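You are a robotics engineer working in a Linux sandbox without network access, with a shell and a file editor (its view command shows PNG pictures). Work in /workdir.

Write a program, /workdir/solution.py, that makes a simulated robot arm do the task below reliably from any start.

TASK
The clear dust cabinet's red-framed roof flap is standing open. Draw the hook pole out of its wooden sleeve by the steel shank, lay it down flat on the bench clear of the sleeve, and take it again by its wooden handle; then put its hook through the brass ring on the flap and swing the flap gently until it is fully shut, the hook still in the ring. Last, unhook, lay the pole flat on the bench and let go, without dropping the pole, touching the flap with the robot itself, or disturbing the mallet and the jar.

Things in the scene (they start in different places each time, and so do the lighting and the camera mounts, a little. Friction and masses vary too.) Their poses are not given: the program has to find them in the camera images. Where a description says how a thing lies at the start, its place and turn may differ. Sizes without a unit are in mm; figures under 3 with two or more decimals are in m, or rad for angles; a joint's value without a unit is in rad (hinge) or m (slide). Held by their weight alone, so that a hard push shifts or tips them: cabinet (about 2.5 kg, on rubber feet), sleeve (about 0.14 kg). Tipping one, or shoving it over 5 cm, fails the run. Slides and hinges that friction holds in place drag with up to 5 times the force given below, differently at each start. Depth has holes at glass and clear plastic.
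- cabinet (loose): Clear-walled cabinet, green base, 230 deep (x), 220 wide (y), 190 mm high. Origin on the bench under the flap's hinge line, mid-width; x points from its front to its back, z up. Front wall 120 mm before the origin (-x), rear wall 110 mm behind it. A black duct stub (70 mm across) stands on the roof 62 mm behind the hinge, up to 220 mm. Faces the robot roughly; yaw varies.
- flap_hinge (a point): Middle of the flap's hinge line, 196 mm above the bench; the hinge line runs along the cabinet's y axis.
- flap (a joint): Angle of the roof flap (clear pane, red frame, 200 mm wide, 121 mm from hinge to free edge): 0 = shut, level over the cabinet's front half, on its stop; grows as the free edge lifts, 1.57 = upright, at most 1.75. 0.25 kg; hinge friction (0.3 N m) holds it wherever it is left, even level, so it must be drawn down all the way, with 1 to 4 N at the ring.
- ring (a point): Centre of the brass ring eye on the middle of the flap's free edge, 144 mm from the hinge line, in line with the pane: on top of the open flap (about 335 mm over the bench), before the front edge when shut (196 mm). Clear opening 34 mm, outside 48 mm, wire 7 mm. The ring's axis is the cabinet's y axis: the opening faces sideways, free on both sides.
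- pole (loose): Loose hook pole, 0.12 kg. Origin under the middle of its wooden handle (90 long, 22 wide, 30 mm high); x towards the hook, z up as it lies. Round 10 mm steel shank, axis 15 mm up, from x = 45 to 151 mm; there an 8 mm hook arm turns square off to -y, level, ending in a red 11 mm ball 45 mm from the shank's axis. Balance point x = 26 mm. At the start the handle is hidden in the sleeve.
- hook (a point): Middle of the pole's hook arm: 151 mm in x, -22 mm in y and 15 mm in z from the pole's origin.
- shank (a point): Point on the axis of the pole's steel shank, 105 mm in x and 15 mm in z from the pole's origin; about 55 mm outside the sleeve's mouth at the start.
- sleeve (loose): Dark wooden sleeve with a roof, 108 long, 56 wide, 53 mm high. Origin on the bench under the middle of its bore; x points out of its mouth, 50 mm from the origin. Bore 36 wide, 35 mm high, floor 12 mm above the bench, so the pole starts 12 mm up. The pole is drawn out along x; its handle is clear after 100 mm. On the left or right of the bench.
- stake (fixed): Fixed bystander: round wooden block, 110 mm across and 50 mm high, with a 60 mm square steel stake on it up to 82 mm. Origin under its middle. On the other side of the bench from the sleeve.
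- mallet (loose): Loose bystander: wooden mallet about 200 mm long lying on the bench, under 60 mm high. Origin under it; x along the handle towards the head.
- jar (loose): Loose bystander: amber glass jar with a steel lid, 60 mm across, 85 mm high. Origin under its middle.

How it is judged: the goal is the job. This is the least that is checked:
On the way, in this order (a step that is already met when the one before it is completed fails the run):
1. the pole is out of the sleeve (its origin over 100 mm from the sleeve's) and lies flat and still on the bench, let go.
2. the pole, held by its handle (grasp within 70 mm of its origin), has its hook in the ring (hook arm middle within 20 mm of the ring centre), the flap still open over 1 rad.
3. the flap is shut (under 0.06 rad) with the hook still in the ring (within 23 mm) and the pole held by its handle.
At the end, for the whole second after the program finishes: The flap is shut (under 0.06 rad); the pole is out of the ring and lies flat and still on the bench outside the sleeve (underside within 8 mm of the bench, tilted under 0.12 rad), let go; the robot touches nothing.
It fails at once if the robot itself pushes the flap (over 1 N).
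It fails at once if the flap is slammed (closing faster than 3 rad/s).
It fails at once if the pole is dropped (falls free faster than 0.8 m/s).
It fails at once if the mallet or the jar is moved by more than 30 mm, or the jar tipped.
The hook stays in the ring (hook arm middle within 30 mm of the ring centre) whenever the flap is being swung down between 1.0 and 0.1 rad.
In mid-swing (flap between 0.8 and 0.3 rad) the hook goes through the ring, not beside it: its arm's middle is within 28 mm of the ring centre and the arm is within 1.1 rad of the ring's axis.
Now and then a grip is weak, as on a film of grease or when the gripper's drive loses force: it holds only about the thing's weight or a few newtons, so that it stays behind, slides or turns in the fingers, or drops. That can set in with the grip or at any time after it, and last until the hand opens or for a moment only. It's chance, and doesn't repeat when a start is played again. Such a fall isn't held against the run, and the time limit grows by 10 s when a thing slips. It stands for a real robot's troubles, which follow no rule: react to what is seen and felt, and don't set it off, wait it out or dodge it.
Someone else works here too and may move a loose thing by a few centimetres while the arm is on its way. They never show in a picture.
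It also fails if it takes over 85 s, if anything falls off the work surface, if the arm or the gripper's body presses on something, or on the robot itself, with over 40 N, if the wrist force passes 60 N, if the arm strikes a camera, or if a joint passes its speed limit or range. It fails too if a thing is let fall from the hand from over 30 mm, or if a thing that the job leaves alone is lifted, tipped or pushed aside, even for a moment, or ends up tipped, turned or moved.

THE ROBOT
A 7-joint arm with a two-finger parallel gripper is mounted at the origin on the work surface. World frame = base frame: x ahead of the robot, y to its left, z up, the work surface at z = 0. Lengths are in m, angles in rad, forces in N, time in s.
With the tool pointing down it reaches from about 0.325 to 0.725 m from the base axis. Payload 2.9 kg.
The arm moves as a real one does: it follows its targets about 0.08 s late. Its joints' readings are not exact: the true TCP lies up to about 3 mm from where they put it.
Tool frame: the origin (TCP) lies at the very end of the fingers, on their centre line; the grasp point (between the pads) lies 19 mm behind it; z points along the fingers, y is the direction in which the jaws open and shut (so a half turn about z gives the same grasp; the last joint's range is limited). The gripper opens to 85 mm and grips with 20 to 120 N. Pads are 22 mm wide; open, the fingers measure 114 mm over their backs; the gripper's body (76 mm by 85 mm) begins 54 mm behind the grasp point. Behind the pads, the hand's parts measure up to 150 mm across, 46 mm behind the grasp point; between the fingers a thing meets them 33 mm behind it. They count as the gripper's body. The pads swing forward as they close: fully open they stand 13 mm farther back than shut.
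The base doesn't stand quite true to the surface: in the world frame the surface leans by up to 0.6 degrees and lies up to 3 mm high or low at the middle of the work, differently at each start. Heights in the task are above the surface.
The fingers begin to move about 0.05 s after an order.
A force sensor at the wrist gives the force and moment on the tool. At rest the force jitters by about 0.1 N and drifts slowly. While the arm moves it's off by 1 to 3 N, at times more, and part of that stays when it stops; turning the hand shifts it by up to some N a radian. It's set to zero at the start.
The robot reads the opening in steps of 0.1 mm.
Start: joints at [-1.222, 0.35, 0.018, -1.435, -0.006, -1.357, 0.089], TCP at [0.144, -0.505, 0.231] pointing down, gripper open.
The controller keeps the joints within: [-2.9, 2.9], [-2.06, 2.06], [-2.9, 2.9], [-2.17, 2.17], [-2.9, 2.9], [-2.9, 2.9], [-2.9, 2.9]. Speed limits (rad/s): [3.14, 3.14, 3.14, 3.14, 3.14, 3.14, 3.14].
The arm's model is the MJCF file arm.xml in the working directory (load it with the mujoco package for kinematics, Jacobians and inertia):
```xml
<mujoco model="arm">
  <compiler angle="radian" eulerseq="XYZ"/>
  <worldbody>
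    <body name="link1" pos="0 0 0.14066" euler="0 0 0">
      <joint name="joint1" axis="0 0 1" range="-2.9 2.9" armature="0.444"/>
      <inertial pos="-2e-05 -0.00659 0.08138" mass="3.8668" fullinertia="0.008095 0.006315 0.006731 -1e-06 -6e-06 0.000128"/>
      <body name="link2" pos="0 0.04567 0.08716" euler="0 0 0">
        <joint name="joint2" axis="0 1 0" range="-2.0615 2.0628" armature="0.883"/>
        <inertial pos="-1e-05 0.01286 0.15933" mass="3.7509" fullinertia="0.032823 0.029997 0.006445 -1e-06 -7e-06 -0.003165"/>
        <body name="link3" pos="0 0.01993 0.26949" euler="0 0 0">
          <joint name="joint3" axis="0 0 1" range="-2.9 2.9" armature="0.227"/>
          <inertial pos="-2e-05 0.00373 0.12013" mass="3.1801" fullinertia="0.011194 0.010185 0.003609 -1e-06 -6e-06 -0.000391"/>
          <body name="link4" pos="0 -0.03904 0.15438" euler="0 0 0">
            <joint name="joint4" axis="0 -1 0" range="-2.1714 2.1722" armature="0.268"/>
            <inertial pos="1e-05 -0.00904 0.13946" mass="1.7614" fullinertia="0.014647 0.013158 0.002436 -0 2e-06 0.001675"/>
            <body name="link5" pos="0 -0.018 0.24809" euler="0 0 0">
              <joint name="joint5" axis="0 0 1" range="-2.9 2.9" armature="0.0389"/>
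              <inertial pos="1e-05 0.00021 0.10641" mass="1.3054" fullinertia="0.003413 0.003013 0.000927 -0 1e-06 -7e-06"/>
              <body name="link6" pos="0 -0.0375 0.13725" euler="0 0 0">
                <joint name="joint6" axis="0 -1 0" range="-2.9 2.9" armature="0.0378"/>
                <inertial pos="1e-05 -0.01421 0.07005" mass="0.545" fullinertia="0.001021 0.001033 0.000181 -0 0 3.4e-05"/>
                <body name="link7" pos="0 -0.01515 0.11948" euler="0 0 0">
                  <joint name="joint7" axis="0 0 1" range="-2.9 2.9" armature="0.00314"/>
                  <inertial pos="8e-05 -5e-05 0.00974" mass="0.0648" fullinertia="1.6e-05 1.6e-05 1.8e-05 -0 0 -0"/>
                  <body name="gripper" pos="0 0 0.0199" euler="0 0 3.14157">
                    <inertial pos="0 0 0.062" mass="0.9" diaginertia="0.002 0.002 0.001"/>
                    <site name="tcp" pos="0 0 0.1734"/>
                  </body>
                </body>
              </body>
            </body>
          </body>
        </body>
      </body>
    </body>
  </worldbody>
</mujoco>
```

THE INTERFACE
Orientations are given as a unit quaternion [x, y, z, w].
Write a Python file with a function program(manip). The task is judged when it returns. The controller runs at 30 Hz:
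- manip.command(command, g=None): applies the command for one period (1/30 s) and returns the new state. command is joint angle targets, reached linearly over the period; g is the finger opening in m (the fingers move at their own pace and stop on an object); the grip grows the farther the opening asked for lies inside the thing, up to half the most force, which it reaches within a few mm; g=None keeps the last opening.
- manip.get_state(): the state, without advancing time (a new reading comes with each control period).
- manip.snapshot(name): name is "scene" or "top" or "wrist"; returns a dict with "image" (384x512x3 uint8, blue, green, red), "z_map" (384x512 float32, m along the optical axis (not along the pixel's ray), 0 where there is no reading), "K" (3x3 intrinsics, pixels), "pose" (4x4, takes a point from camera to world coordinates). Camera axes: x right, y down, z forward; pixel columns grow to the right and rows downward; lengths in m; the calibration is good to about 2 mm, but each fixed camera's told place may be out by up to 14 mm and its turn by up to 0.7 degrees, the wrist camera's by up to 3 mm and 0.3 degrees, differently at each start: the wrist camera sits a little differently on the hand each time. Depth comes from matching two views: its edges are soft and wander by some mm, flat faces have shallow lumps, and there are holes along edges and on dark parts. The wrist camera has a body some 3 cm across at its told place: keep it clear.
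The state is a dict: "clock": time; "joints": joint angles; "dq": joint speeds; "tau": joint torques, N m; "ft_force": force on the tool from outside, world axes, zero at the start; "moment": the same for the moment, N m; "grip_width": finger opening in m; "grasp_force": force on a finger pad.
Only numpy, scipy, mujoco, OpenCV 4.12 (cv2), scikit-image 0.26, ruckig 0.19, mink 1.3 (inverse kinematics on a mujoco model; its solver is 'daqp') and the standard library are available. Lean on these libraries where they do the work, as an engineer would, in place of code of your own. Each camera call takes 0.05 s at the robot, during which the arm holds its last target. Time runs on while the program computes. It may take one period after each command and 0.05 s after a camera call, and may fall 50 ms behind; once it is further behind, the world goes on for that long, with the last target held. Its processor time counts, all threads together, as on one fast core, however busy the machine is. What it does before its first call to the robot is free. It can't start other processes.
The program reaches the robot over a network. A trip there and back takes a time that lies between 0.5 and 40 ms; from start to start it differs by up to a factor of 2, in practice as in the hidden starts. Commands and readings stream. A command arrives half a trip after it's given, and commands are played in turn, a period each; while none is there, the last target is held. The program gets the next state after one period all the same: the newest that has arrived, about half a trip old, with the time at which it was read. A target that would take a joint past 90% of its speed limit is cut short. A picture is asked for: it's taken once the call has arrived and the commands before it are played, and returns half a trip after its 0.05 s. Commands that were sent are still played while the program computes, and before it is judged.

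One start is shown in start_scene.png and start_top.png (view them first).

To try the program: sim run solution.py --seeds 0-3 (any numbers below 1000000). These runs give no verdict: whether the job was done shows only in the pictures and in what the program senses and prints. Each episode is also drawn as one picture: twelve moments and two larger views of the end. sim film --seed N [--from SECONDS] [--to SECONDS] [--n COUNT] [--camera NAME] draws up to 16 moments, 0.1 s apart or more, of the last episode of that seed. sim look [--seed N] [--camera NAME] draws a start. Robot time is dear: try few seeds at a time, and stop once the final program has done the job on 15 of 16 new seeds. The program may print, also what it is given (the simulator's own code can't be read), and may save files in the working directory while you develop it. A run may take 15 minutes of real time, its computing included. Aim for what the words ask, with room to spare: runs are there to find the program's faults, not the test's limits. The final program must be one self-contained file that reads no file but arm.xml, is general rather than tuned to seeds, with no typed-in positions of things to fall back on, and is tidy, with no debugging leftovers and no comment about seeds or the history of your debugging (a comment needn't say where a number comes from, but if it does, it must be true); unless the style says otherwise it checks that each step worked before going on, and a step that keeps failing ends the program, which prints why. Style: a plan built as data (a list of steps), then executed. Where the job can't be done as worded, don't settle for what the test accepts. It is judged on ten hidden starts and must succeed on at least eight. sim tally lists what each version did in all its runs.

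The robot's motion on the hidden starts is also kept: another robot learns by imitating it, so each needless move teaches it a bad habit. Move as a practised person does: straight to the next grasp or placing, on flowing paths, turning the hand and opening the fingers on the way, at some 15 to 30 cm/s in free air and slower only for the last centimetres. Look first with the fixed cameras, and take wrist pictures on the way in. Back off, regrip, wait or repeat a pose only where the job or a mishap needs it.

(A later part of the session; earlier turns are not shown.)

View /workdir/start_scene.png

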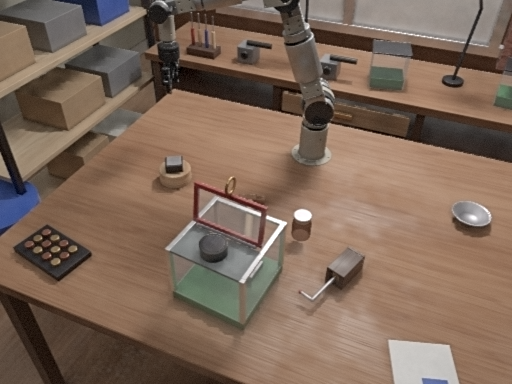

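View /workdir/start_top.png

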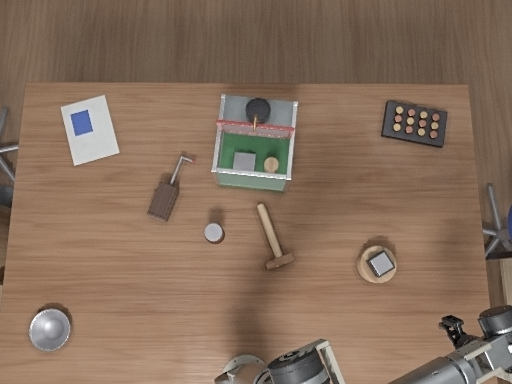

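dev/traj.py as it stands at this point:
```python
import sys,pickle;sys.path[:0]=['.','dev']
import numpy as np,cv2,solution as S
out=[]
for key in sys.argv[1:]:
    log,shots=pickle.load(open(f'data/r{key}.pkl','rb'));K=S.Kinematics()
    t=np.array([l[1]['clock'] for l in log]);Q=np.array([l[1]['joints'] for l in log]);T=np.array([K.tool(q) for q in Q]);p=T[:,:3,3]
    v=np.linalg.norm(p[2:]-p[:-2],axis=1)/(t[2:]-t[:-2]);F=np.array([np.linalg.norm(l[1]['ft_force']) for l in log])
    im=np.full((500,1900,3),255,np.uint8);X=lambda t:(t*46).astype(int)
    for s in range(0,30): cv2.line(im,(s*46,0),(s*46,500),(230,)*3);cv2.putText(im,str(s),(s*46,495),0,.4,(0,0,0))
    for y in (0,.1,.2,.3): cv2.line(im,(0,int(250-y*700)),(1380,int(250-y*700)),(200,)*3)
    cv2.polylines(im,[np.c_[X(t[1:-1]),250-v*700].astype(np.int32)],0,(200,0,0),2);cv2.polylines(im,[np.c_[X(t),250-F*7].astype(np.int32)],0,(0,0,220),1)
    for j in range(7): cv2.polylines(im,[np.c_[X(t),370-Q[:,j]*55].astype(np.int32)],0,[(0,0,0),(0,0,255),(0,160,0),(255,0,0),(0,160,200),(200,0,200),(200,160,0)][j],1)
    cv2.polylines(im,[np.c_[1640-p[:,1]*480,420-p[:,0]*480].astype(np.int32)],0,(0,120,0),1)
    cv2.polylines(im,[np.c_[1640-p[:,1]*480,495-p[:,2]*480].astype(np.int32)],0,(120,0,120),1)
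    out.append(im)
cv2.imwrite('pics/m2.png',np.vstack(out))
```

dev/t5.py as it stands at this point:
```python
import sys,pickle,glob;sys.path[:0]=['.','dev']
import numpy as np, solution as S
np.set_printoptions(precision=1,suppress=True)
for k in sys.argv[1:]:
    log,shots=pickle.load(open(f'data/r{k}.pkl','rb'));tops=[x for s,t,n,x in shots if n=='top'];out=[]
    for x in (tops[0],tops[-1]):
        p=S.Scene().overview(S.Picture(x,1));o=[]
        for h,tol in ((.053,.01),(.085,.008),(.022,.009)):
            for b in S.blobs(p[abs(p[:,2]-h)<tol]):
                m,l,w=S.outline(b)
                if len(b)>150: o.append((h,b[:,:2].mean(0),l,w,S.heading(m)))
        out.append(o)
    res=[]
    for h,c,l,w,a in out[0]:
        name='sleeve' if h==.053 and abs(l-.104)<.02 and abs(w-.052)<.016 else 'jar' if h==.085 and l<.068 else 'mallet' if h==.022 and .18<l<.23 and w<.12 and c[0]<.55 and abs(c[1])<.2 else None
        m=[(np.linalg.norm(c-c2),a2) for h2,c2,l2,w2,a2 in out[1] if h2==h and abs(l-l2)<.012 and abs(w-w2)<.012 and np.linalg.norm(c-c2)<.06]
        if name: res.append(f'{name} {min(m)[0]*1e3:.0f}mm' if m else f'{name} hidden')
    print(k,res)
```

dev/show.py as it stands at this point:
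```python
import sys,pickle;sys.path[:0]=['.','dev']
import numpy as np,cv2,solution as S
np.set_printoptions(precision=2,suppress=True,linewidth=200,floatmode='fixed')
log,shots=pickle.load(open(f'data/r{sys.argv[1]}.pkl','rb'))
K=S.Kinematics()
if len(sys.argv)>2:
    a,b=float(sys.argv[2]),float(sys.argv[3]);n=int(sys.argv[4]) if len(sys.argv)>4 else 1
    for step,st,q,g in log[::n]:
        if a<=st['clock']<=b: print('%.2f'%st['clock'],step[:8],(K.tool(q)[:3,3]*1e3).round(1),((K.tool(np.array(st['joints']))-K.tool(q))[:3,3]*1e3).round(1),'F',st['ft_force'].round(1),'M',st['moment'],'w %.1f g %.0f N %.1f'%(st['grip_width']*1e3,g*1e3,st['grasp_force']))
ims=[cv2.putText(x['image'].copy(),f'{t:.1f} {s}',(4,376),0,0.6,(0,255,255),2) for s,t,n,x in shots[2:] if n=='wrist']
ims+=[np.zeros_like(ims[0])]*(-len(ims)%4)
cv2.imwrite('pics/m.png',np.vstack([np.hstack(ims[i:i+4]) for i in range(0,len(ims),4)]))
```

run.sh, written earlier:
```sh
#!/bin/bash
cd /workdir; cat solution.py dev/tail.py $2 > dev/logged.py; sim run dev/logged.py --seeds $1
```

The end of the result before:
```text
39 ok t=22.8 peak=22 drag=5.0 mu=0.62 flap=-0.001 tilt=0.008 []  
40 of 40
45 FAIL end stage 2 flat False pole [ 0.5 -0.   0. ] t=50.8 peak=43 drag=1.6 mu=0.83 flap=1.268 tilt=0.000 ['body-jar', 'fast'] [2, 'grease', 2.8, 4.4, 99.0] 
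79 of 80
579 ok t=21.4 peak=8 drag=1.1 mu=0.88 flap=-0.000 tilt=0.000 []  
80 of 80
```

```bash
cd /workdir && dev/run.sh 204 > /tmp/c.txt 2>&1; dev/run.sh 112 >> /tmp/c.txt 2>&1; grep -E "^seed .*ran|peaks|Could|Giving|KEY|The flap|Error|Detour| pole \[" /tmp/c.txt; cat > dev/t7.py <<'E'
import sys,pickle;sys.path[:0]=['.','dev']
import numpy as np,solution as S
K=S.Kinematics();np.set_printoptions(precision=2,suppress=True)
for k in sys.argv[1:]:
    log,_=pickle.load(open(f'data/r{k}.pkl','rb'));out=[]
    for name in ('take the pole by its s','lay the pole on','take the pole by its h','lay the pole down'):
        L=[l for l in log if l[0].startswith(name)]
        T=np.array([K.tool(l[2]) for l in L]);A=np.array([K.tool(np.array(l[1]['joints'])) for l in L])
        low=(A[:,2,3]<0.045)&(np.arange(len(L))>len(L)/2)
        e=np.abs(np.einsum('ij,ij->i',(A-T)[:,:3,3],T[:,:3,1]))[low]
        out.append('side %.1f'%(e.max()*1e3))
    print(k,*out)
E
K=$(grep KEY /tmp/c.txt | awk '{print $2}'); python dev/t7.py $K 16926 41877 10908 58492 39063; python dev/traj.py $K; python dev/t5.py $K
```

View /workdir/pics/m2.png

```text
seed 204: ran (22.59 s)
  peaks (forces smoothed over 0.04 s; joint_speed as a share of its limit): {'wrist_N': 11.63, 'joint_speed': 0.64}
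      2.66 pole [ 387.5 -206.1   12.5] h 11.4 ypr [17.3  0.1  0. ] moved 19.7
      3.02 pole [ 387.6 -209.6   12.4] h 11.4 ypr [18.8  0.2 -0.3] moved 2.3
      7.48 pole [ 544.9 -220.1   -0.2] h -0.3 ypr [-17.6   0.4   0.3] moved 2.6
    Could not put the hook through the ring: the grip went weak.
      21.15 pole [546.1 402.9   1.9] h -0.0 ypr [40.6  0.3  0.9] moved 1.4
    The flap is shut and the pole lies on the bench.
    KEY 16926
seed 112: ran (24.35 s, 0.21 s of it while the program computed)
  peaks (forces smoothed over 0.04 s; joint_speed as a share of its limit): {'wrist_N': 10.77, 'joint_speed': 0.58}
      4.93 pole [472.1 349.3   9.5] h 11.3 ypr [-10.8  -0.7  -0.2] moved 24.3
      5.32 pole [471.  348.7   9.8] h 11.9 ypr [-10.4  -0.5  -0.7] moved 1.5
      9.78 pole [603.  376.6  -2.2] h 0.0 ypr [24.5 -0.2 -0.2] moved 7.1
      22.89 pole [376.6 470.2  -4.9] h -0.3 ypr [55.6  0.3 -0.1] moved 0.7
    The flap is shut and the pole lies on the bench.
    KEY 39063
16926 side 1.0 side 7.1 side 1.6 side 0.7
39063 side 4.6 side 6.2 side 3.7 side 3.6
16926 side 1.0 side 7.1 side 1.6 side 0.7
41877 side 3.0 side 5.5 side 12.2 side 8.7
10908 side 2.0 side 3.7 side 6.5 side 10.2
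58492 side 3.3 side 6.2 side 7.0 side 4.5
39063 side 4.6 side 6.2 side 3.7 side 3.6
16926 ['sleeve 1mm', 'sleeve hidden', 'jar hidden', 'jar 1mm', 'mallet 7mm']
39063 ['sleeve 1mm', 'jar 2mm', 'jar 2mm', 'mallet 1mm']
```

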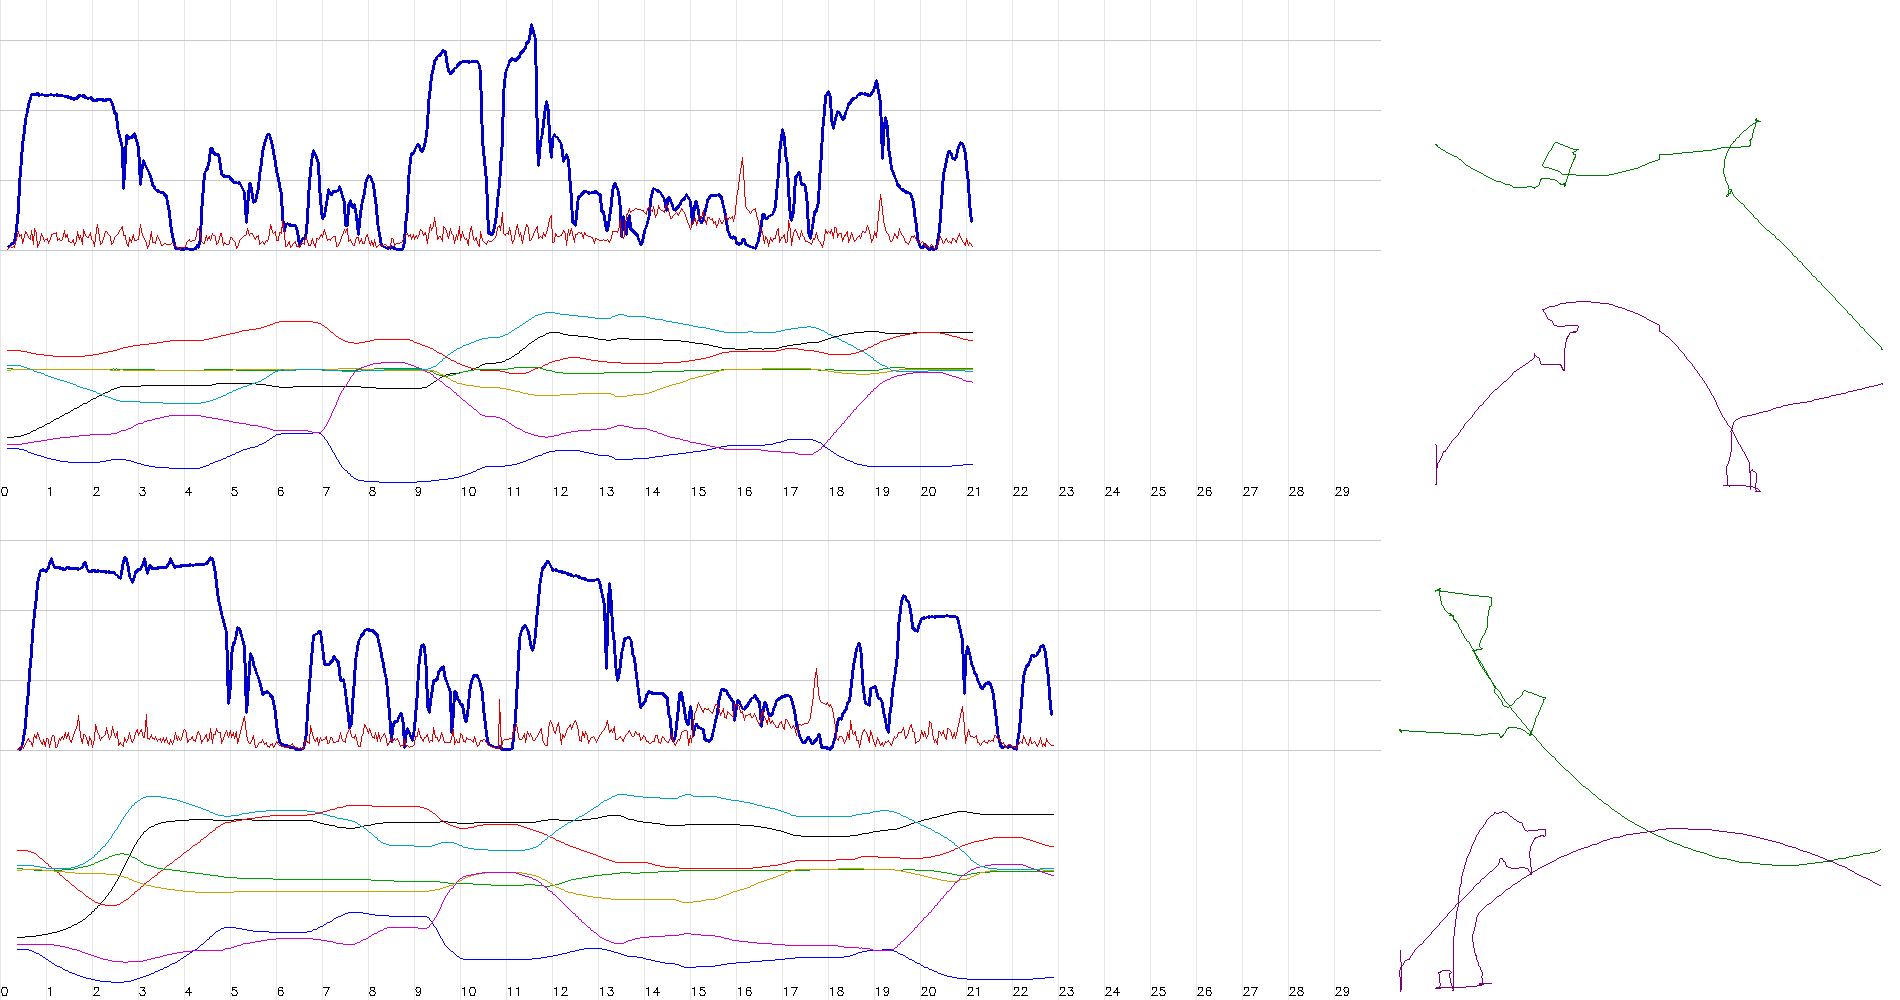

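```bash
cd /workdir && python - <<'E'
import pickle,cv2,numpy as np
log,shots=pickle.load(open('data/r16926.pkl','rb'))
T=[(t,x['image']) for s,t,n,x in shots if n=='top'];print([t for t,_ in T])
c=lambda im:cv2.resize(im[170:300,180:350],None,fx=4,fy=4,interpolation=cv2.INTER_CUBIC)
a,b=T[0][1],T[-1][1]
cv2.imwrite('pics/m.png',np.hstack([c(a),c(b),c(cv2.absdiff(a,b))*2]))
E
python dev/show.py 16926 10.2 10.9 1
```

```bash
cd /workdir && python - <<'E'
import pickle,cv2,numpy as np
log,shots=pickle.load(open('data/r16926.pkl','rb'))
T=[(t,x['image']) for s,t,n,x in shots if n=='top']
c=lambda im:cv2.resize(im[170:300,180:350],None,fx=4,fy=4,interpolation=cv2.INTER_CUBIC)
a,b=T[0][1],T[-1][1]
cv2.imwrite('pics/m3.png',np.hstack([c(a),c(b),cv2.convertScaleAbs(c(cv2.absdiff(a,b)),alpha=2)]))
E
```

View /workdir/pics/m3.png

```text
[0, 3.8167, 8.2833, 21.15]
10.22 put the  [559.20 -79.50 307.00] [ -1.80 -21.60 -26.00] F [-0.80  0.10 -2.30] M [0.14 0.46 0.00] w 20.9 g 0 N 60.5
10.25 put the  [558.50 -73.60 313.70] [ -1.70 -21.90 -25.80] F [ 0.20  2.60 -2.00] M [0.14 0.47 0.00] w 20.9 g 0 N 60.5
10.28 put the  [557.80 -67.50 320.40] [ -1.50 -22.30 -25.50] F [ 1.00 -0.00 -1.30] M [0.14 0.47 0.01] w 20.9 g 0 N 60.5
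10.32 put the  [557.00 -61.40 326.90] [ -1.30 -22.50 -25.20] F [-0.10  0.20 -1.30] M [ 0.13  0.46 -0.00] w 20.9 g 0 N 60.5
10.35 put the  [556.30 -55.10 333.30] [ -1.10 -22.90 -24.90] F [-0.70  0.20 -1.60] M [ 0.13  0.45 -0.00] w 21.7 g 0 N 18.6
10.38 put the  [555.70 -50.00 338.30] [ -1.10 -22.00 -23.30] F [-0.40  0.30 -0.80] M [0.12 0.42 0.01] w 21.8 g 0 N 10.1
10.42 put the  [555.20 -46.10 342.00] [ -1.10 -19.70 -20.40] F [-0.00  0.30  0.40] M [ 0.11  0.41 -0.01] w 21.8 g 0 N 8.7
10.45 put the  [554.90 -43.50 344.50] [ -1.20 -16.00 -17.00] F [ 1.20 -0.10 -2.30] M [ 0.11  0.46 -0.01] w 20.5 g 0 N 63.6
10.48 put the  [554.70 -42.20 345.70] [ -1.20 -10.80 -13.30] F [ 0.40 -1.20 -0.60] M [ 0.11  0.43 -0.02] w 20.5 g 0 N 63.6
10.58 put the  [554.70 -42.20 345.70] [-1.40 -1.00 -5.70] F [ 0.20 -0.60 -0.50] M [ 0.09  0.45 -0.02] w 20.5 g 0 N 63.6
10.62 put the  [554.60 -42.00 345.80] [-1.40 -0.70 -5.20] F [ 0.70 -0.00 -1.20] M [ 0.13  0.47 -0.01] w 20.5 g 0 N 63.6
10.65 put the  [554.20 -41.50 346.20] [-1.00 -0.50 -5.10] F [ 0.60  0.60 -0.80] M [0.14 0.48 0.02] w 20.5 g 0 N 63.6
10.68 put the  [553.60 -40.50 346.90] [-0.30 -0.90 -5.30] F [ 0.70  0.60 -0.80] M [0.16 0.47 0.03] w 20.5 g 0 N 63.6
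10.72 put the  [552.60 -38.80 348.00] [ 0.70 -2.30 -5.80] F [ 1.00  0.00 -0.90] M [0.12 0.43 0.02] w 20.5 g 0 N 63.6
10.75 put the  [551.10 -36.50 349.60] [ 1.80 -4.50 -6.70] F [ 0.40  0.30 -1.50] M [0.14 0.47 0.02] w 20.5 g 0 N 63.6
10.78 put the  [549.20 -33.30 351.70] [ 3.00 -7.60 -7.70] F [ 0.40 -0.60 -1.90] M [0.15 0.44 0.01] w 20.5 g 0 N 63.6
10.82 put the  [546.80 -29.40 354.30] [  4.10 -11.60  -8.70] F [ 1.20 -1.10 -2.70] M [0.15 0.44 0.02] w 20.5 g 0 N 63.6
10.85 put the  [544.10 -24.60 357.30] [  5.10 -16.60  -9.50] F [ 1.50 -1.70 -2.60] M [0.12 0.42 0.00] w 20.5 g 0 N 63.6
10.88 put the  [541.10 -19.00 360.60] [  5.50 -22.20 -10.50] F [-0.50 -1.90 -2.00] M [0.14 0.47 0.01] w 20.5 g 0 N 63.6
```

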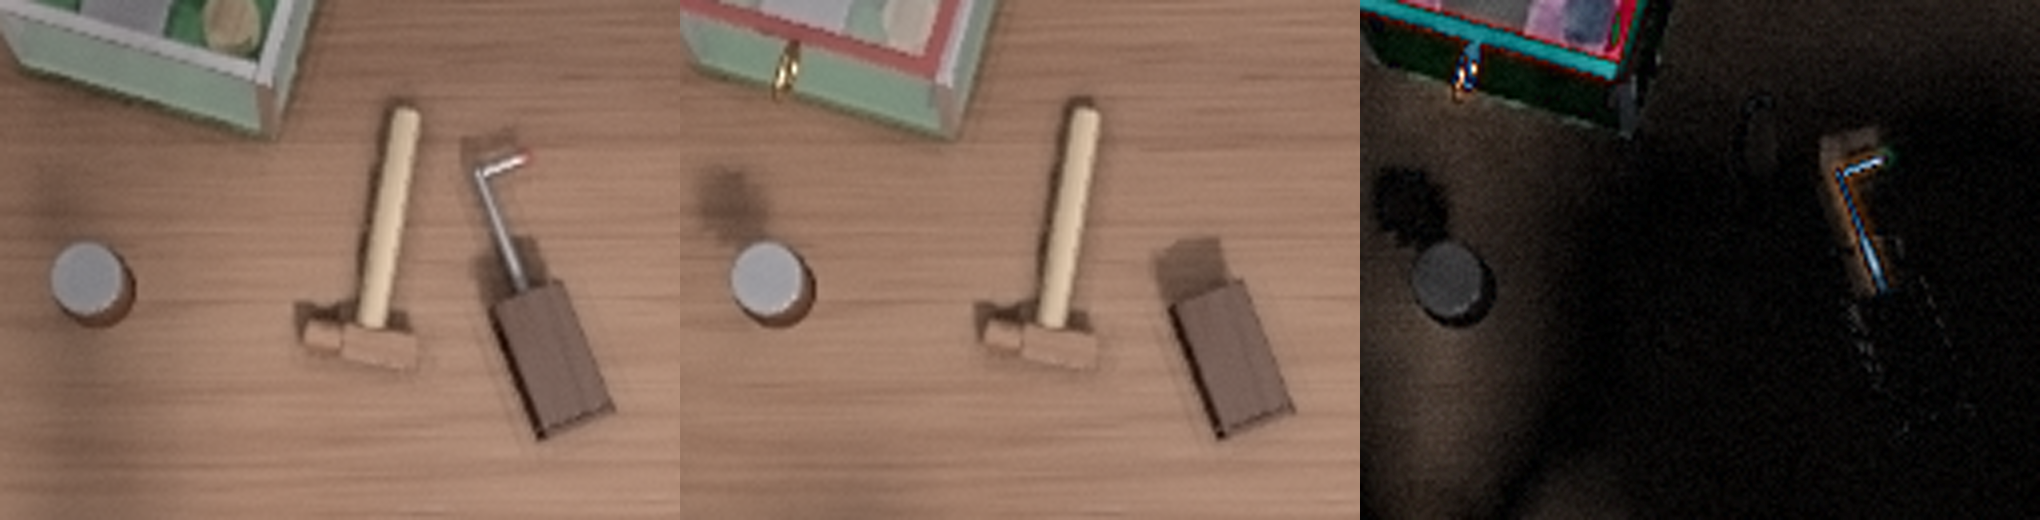

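```bash
cd /workdir && python -m pyflakes solution.py; awk 'length>120{print FNR": "length}' solution.py; grep -niE "seed|debug|todo|print" solution.py; sed -n 20,52p solution.py; md5sum solution.py; sim run solution.py --seeds 210-213 2>&1 | tee /tmp/g1.txt
```

```text
711:                footprint = place(spots[batch], POLE_SPHERES[:, :3])
712:                batch = batch[(scene.clearance(footprint, POLE_SPHERES[:, 3]) > margin - 0.01)
713:                              & (to_sleeve(local(scene.sleeve, footprint)).min(axis=1) > 0.022)
714:                              & (scene.bench_tree.query(footprint[:, [0, -1], :2])[0].max(axis=1) < 0.03)]
1275:                print(f"Giving up after {MAX_TRIES} tries to {step.name}: {mishap}.")
1277:            print(f"Could not {step.name}: {mishap}.")
1279:    print("The flap is shut and the pole lies on the bench.")
from scipy.interpolate import CubicSpline
from scipy.optimize import least_squares
from scipy.spatial import cKDTree
from scipy.spatial.transform import Rotation

PERIOD = 1 / 30
FREE_SPEED, NEAR_SPEED, FINE_SPEED = 0.27, 0.15, 0.08
JOINT_SPEEDS = np.array([2, 2, 0.6, 2, 2, 2, 2])    # a quick swing of the elbow would throw the hand off its line
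TURN_RADIUS = 0.22      # a turn of 1 rad is paced like a move of this length
MARGIN = 0.035          # clearance kept from things where the layout allows it
BUMP_FORCE = 14.0       # in free air, this force means that the hand has run into something
WORK_FORCE = 30.0       # the same while the hook works the flap
FIRM_GRIP = 25.0        # pad force below which the grip counts as weak
WEAK_HOLD = 6.0         # a grip that yields to less than this force across the hook's end is weak
OPENING, SHANK_OPENING = 0.056, 0.042
LOW_OPENING = 0.026     # for a shank so near the bench that a leaning finger would meet it
SLANT, MAX_SLANT = 0.68, 0.85       # of the fingers on the handle; beyond the second the hand meets the bench
ARM_PLANE_YAW = 0.07    # of the arm's plane, from the line between the base and the hand
MAX_TRIES = 4

AXIS_HEIGHT, TAIL_X, HOOK_X, HOOK_Y = 0.015, -0.045, 0.151, -0.022
SHANK_WIDTH, HANDLE_WIDTH = 0.010, 0.022
MOUTH_X, BORE_FLOOR, SLEEVE_HEIGHT = 0.050, 0.012, 0.053
HINGE_HEIGHT, RING_REACH = 0.196, 0.144
RING_PLAY = 0.013       # from the ring's centre to where the hook arm bears on the wire
BESIDE_RING = 0.046     # sideways offset of the hook at which its ball is clear of the ring
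STIFF_DRAG = 6.0        # force at the ring above which the hinge counts as stiff
TIP_UP_SPAN = 0.03      # of flap angle, over which the pole is tipped up


class Mishap(Exception):
    """A step did not work; the message says why."""

9016c44eb5e94386fb236d4ddfcc4110  solution.py
seed 210: ran (23.24 s)
  peaks (forces smoothed over 0.04 s; joint_speed as a share of its limit): {'wrist_N': 15.86, 'joint_speed': 0.64}
  printed:
    The flap is shut and the pole lies on the bench.
seed 211: ran (23.57 s, 0.1 s of it while the program computed)
  peaks (forces smoothed over 0.04 s; joint_speed as a share of its limit): {'wrist_N': 9.04, 'joint_speed': 0.64}
  printed:
    Could not put the hook through the ring: the grip went weak.
    The flap is shut and the pole lies on the bench.
seed 212: ran (23.02 s, 0.06 s of it while the program computed)
  peaks (forces smoothed over 0.04 s; joint_speed as a share of its limit): {'wrist_N': 10.41, 'joint_speed': 0.64}
  printed:
    The flap is shut and the pole lies on the bench.
seed 213: ran (22.94 s, 0.17 s of it while the program computed)
  peaks (forces smoothed over 0.04 s; joint_speed as a share of its limit): {'wrist_N': 11.68, 'joint_speed': 0.64}
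  printed:
    The flap is shut and the pole lies on the bench.
seed 210 drawn, picture: /workdir/pics/film_45_210.png
seed 211 drawn, picture: /workdir/pics/film_45_211.png
seed 212 drawn, picture: /workdir/pics/film_45_212.png
seed 213 drawn, picture: /workdir/pics/film_45_213.png
4 run
```

```bash
cd /workdir && cat > dev/sheet.py <<'E'
import sys,cv2,numpy as np
rows=[]
for f in sys.argv[1:]:
    im=cv2.imread(f);t=lambda k:im[225*(k//4):225*(k//4+1),300*(k%4):300*(k%4+1)]
    grid=np.vstack([np.hstack([t(k) for k in (0,3,6)]),np.hstack([t(k) for k in (7,8,11)])])
    r=np.hstack([grid,im[675:]]);cv2.putText(r,f[-7:-4],(1000,30),0,1,(0,255,255),2);rows.append(r)
cv2.imwrite('pics/sheet.png',np.vstack(rows))
E
python dev/sheet.py pics/film_45_21[0-3].png
```

View /workdir/pics/sheet.png

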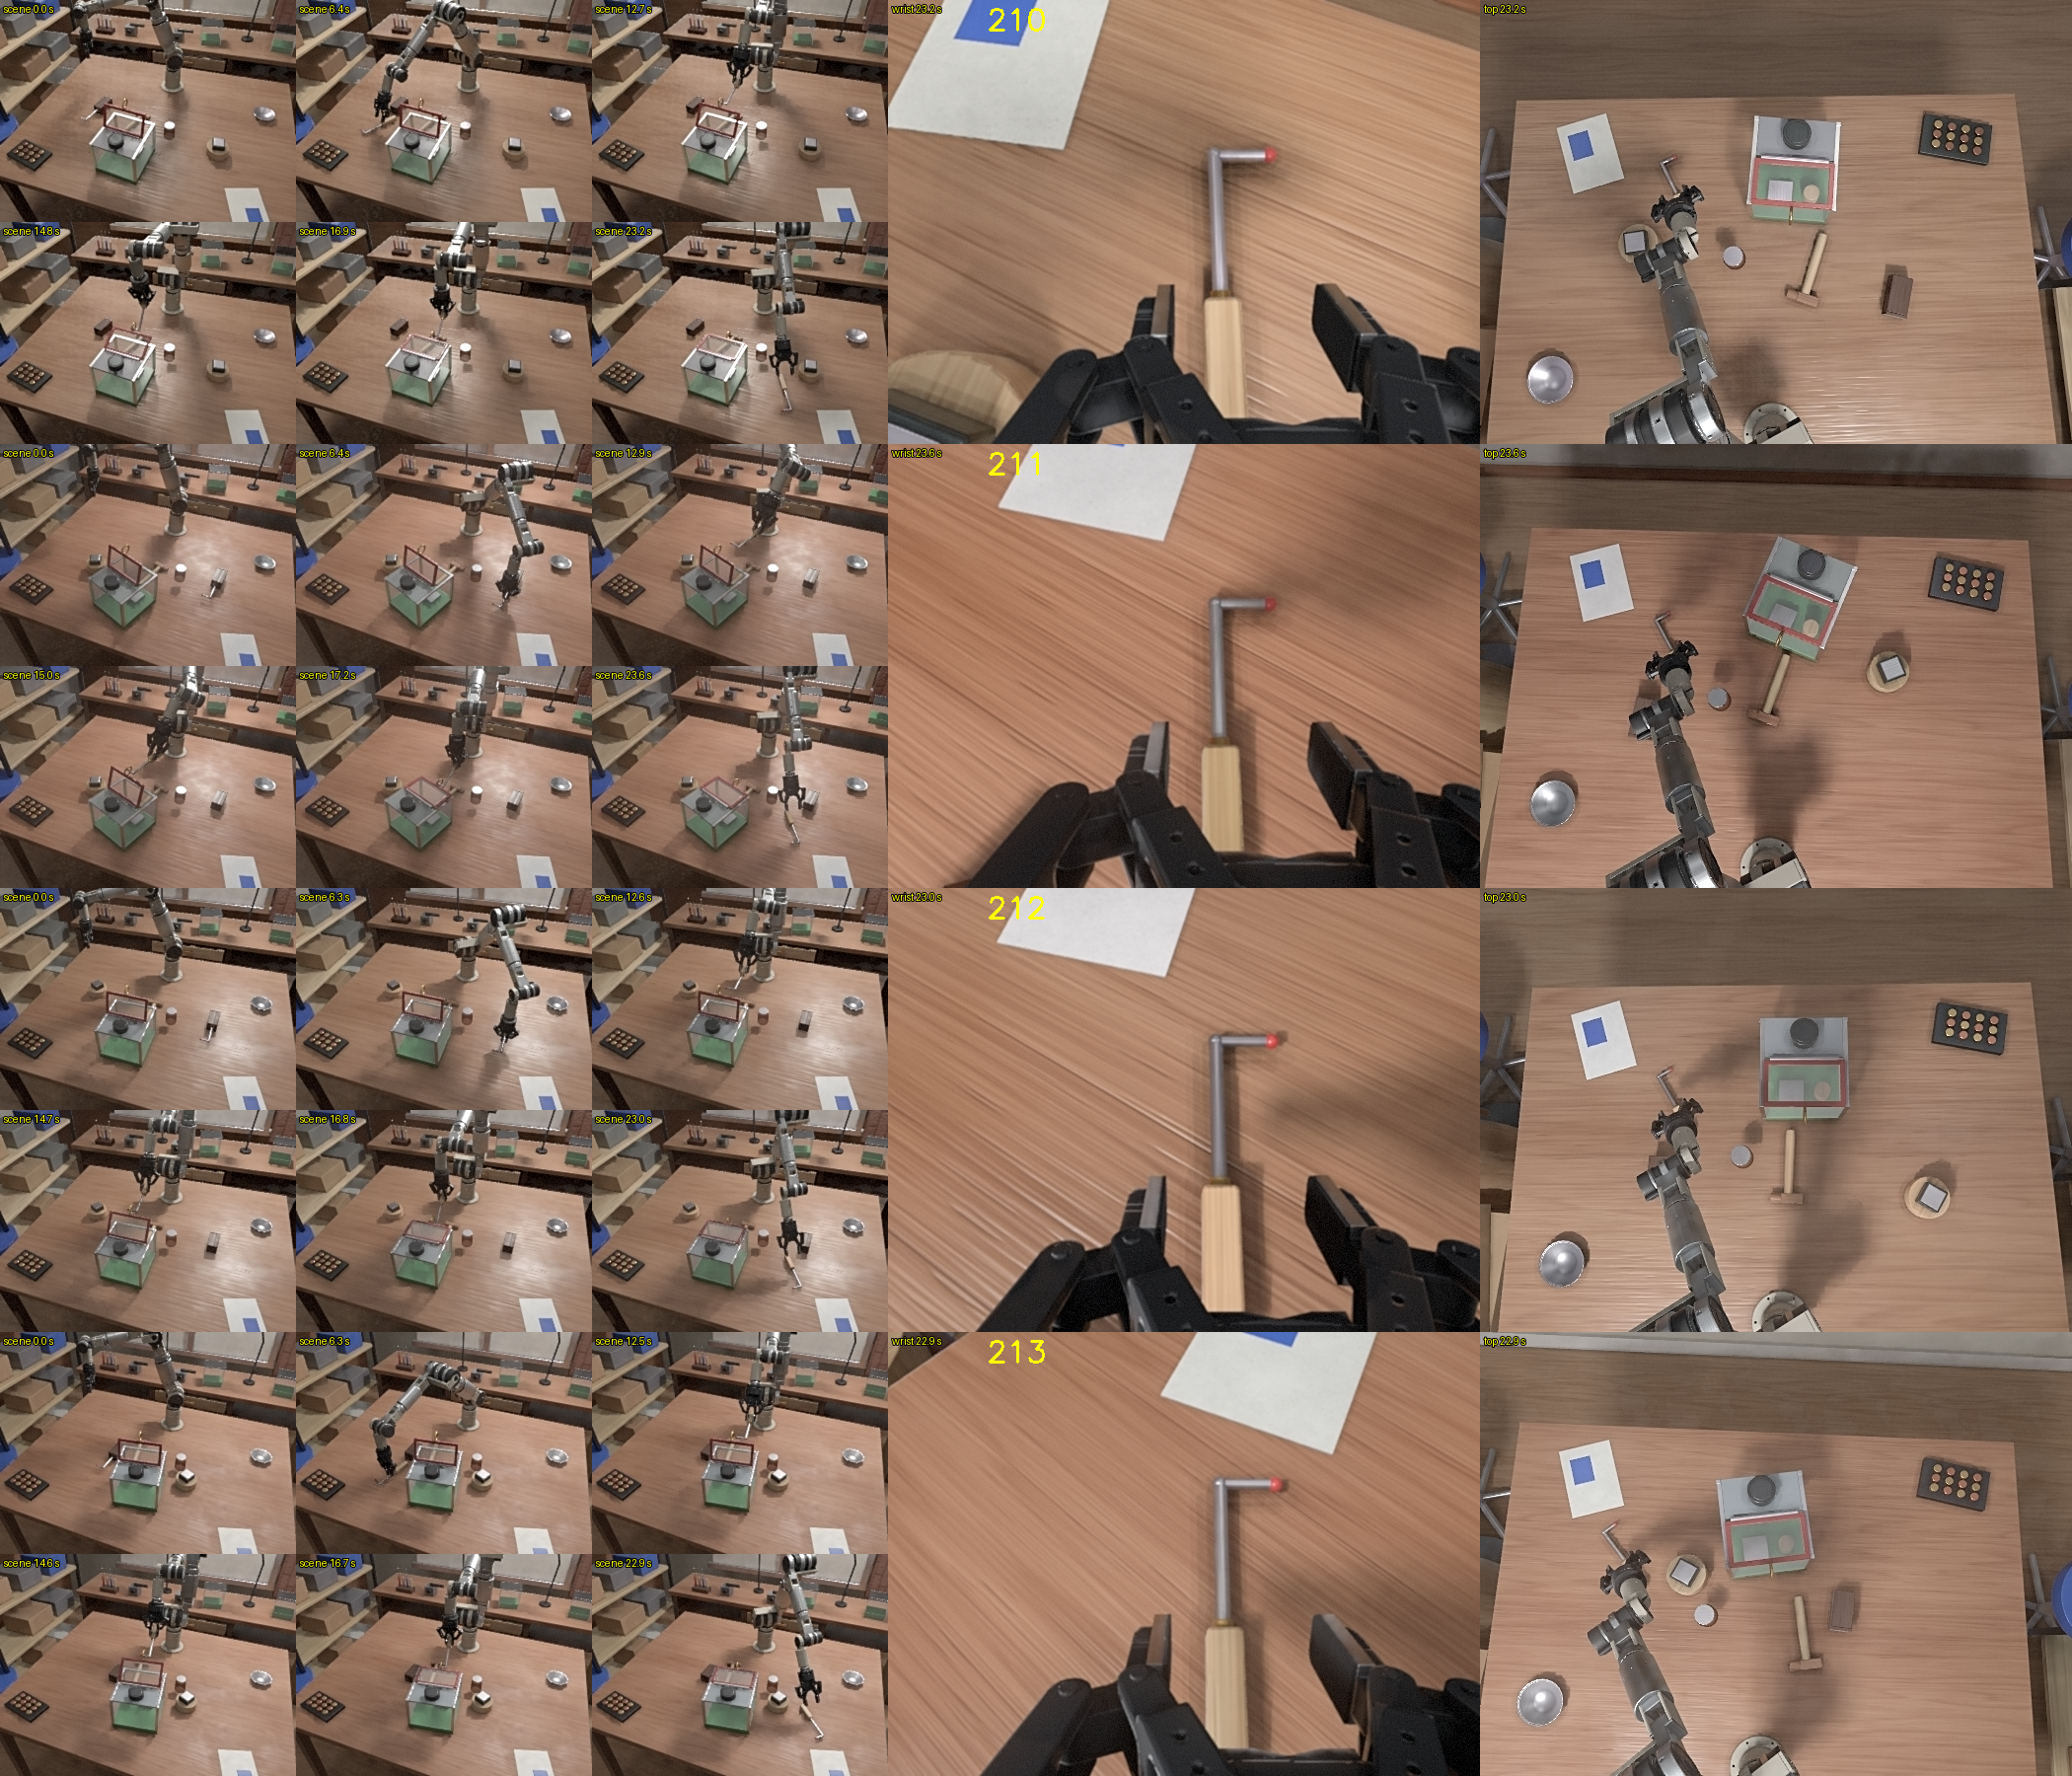

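```bash
cd /workdir && sim run solution.py --seeds 214-217 2>&1 | tee /tmp/g2.txt; python dev/sheet.py $(grep -o "/workdir/pics/film.*png" /tmp/g2.txt)
```

View /workdir/pics/sheet.png

```text
seed 214: ran (25.19 s, 0.07 s of it while the program computed)
  peaks (forces smoothed over 0.04 s; joint_speed as a share of its limit): {'wrist_N': 14.45, 'joint_speed': 0.64}
  printed:
    The flap is shut and the pole lies on the bench.
seed 215: ran (26.23 s, 0.05 s of it while the program computed)
  peaks (forces smoothed over 0.04 s; joint_speed as a share of its limit): {'wrist_N': 12.56, 'joint_speed': 0.64}; upsets: ['cabinet was moved 25 mm at 22.6 s']
  printed:
    The flap is shut and the pole lies on the bench.
seed 216: ran (25.96 s, 0.06 s of it while the program computed)
  peaks (forces smoothed over 0.04 s; joint_speed as a share of its limit): {'wrist_N': 12.85, 'joint_speed': 0.63}; upsets: ['cabinet was moved 17 mm at 5.7 s']
  printed:
    The flap is shut and the pole lies on the bench.
seed 217: ran (33.62 s, 0.07 s of it while the program computed)
  peaks (forces smoothed over 0.04 s; joint_speed as a share of its limit): {'wrist_N': 14.93, 'joint_speed': 0.64}
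  printed:
    Could not put the hook through the ring: the grip went weak.
    The flap is shut and the pole lies on the bench.
seed 214 drawn, picture: /workdir/pics/film_49_214.png
seed 215 drawn, picture: /workdir/pics/film_49_215.png
seed 216 drawn, picture: /workdir/pics/film_49_216.png
seed 217 drawn, picture: /workdir/pics/film_49_217.png
4 run
```

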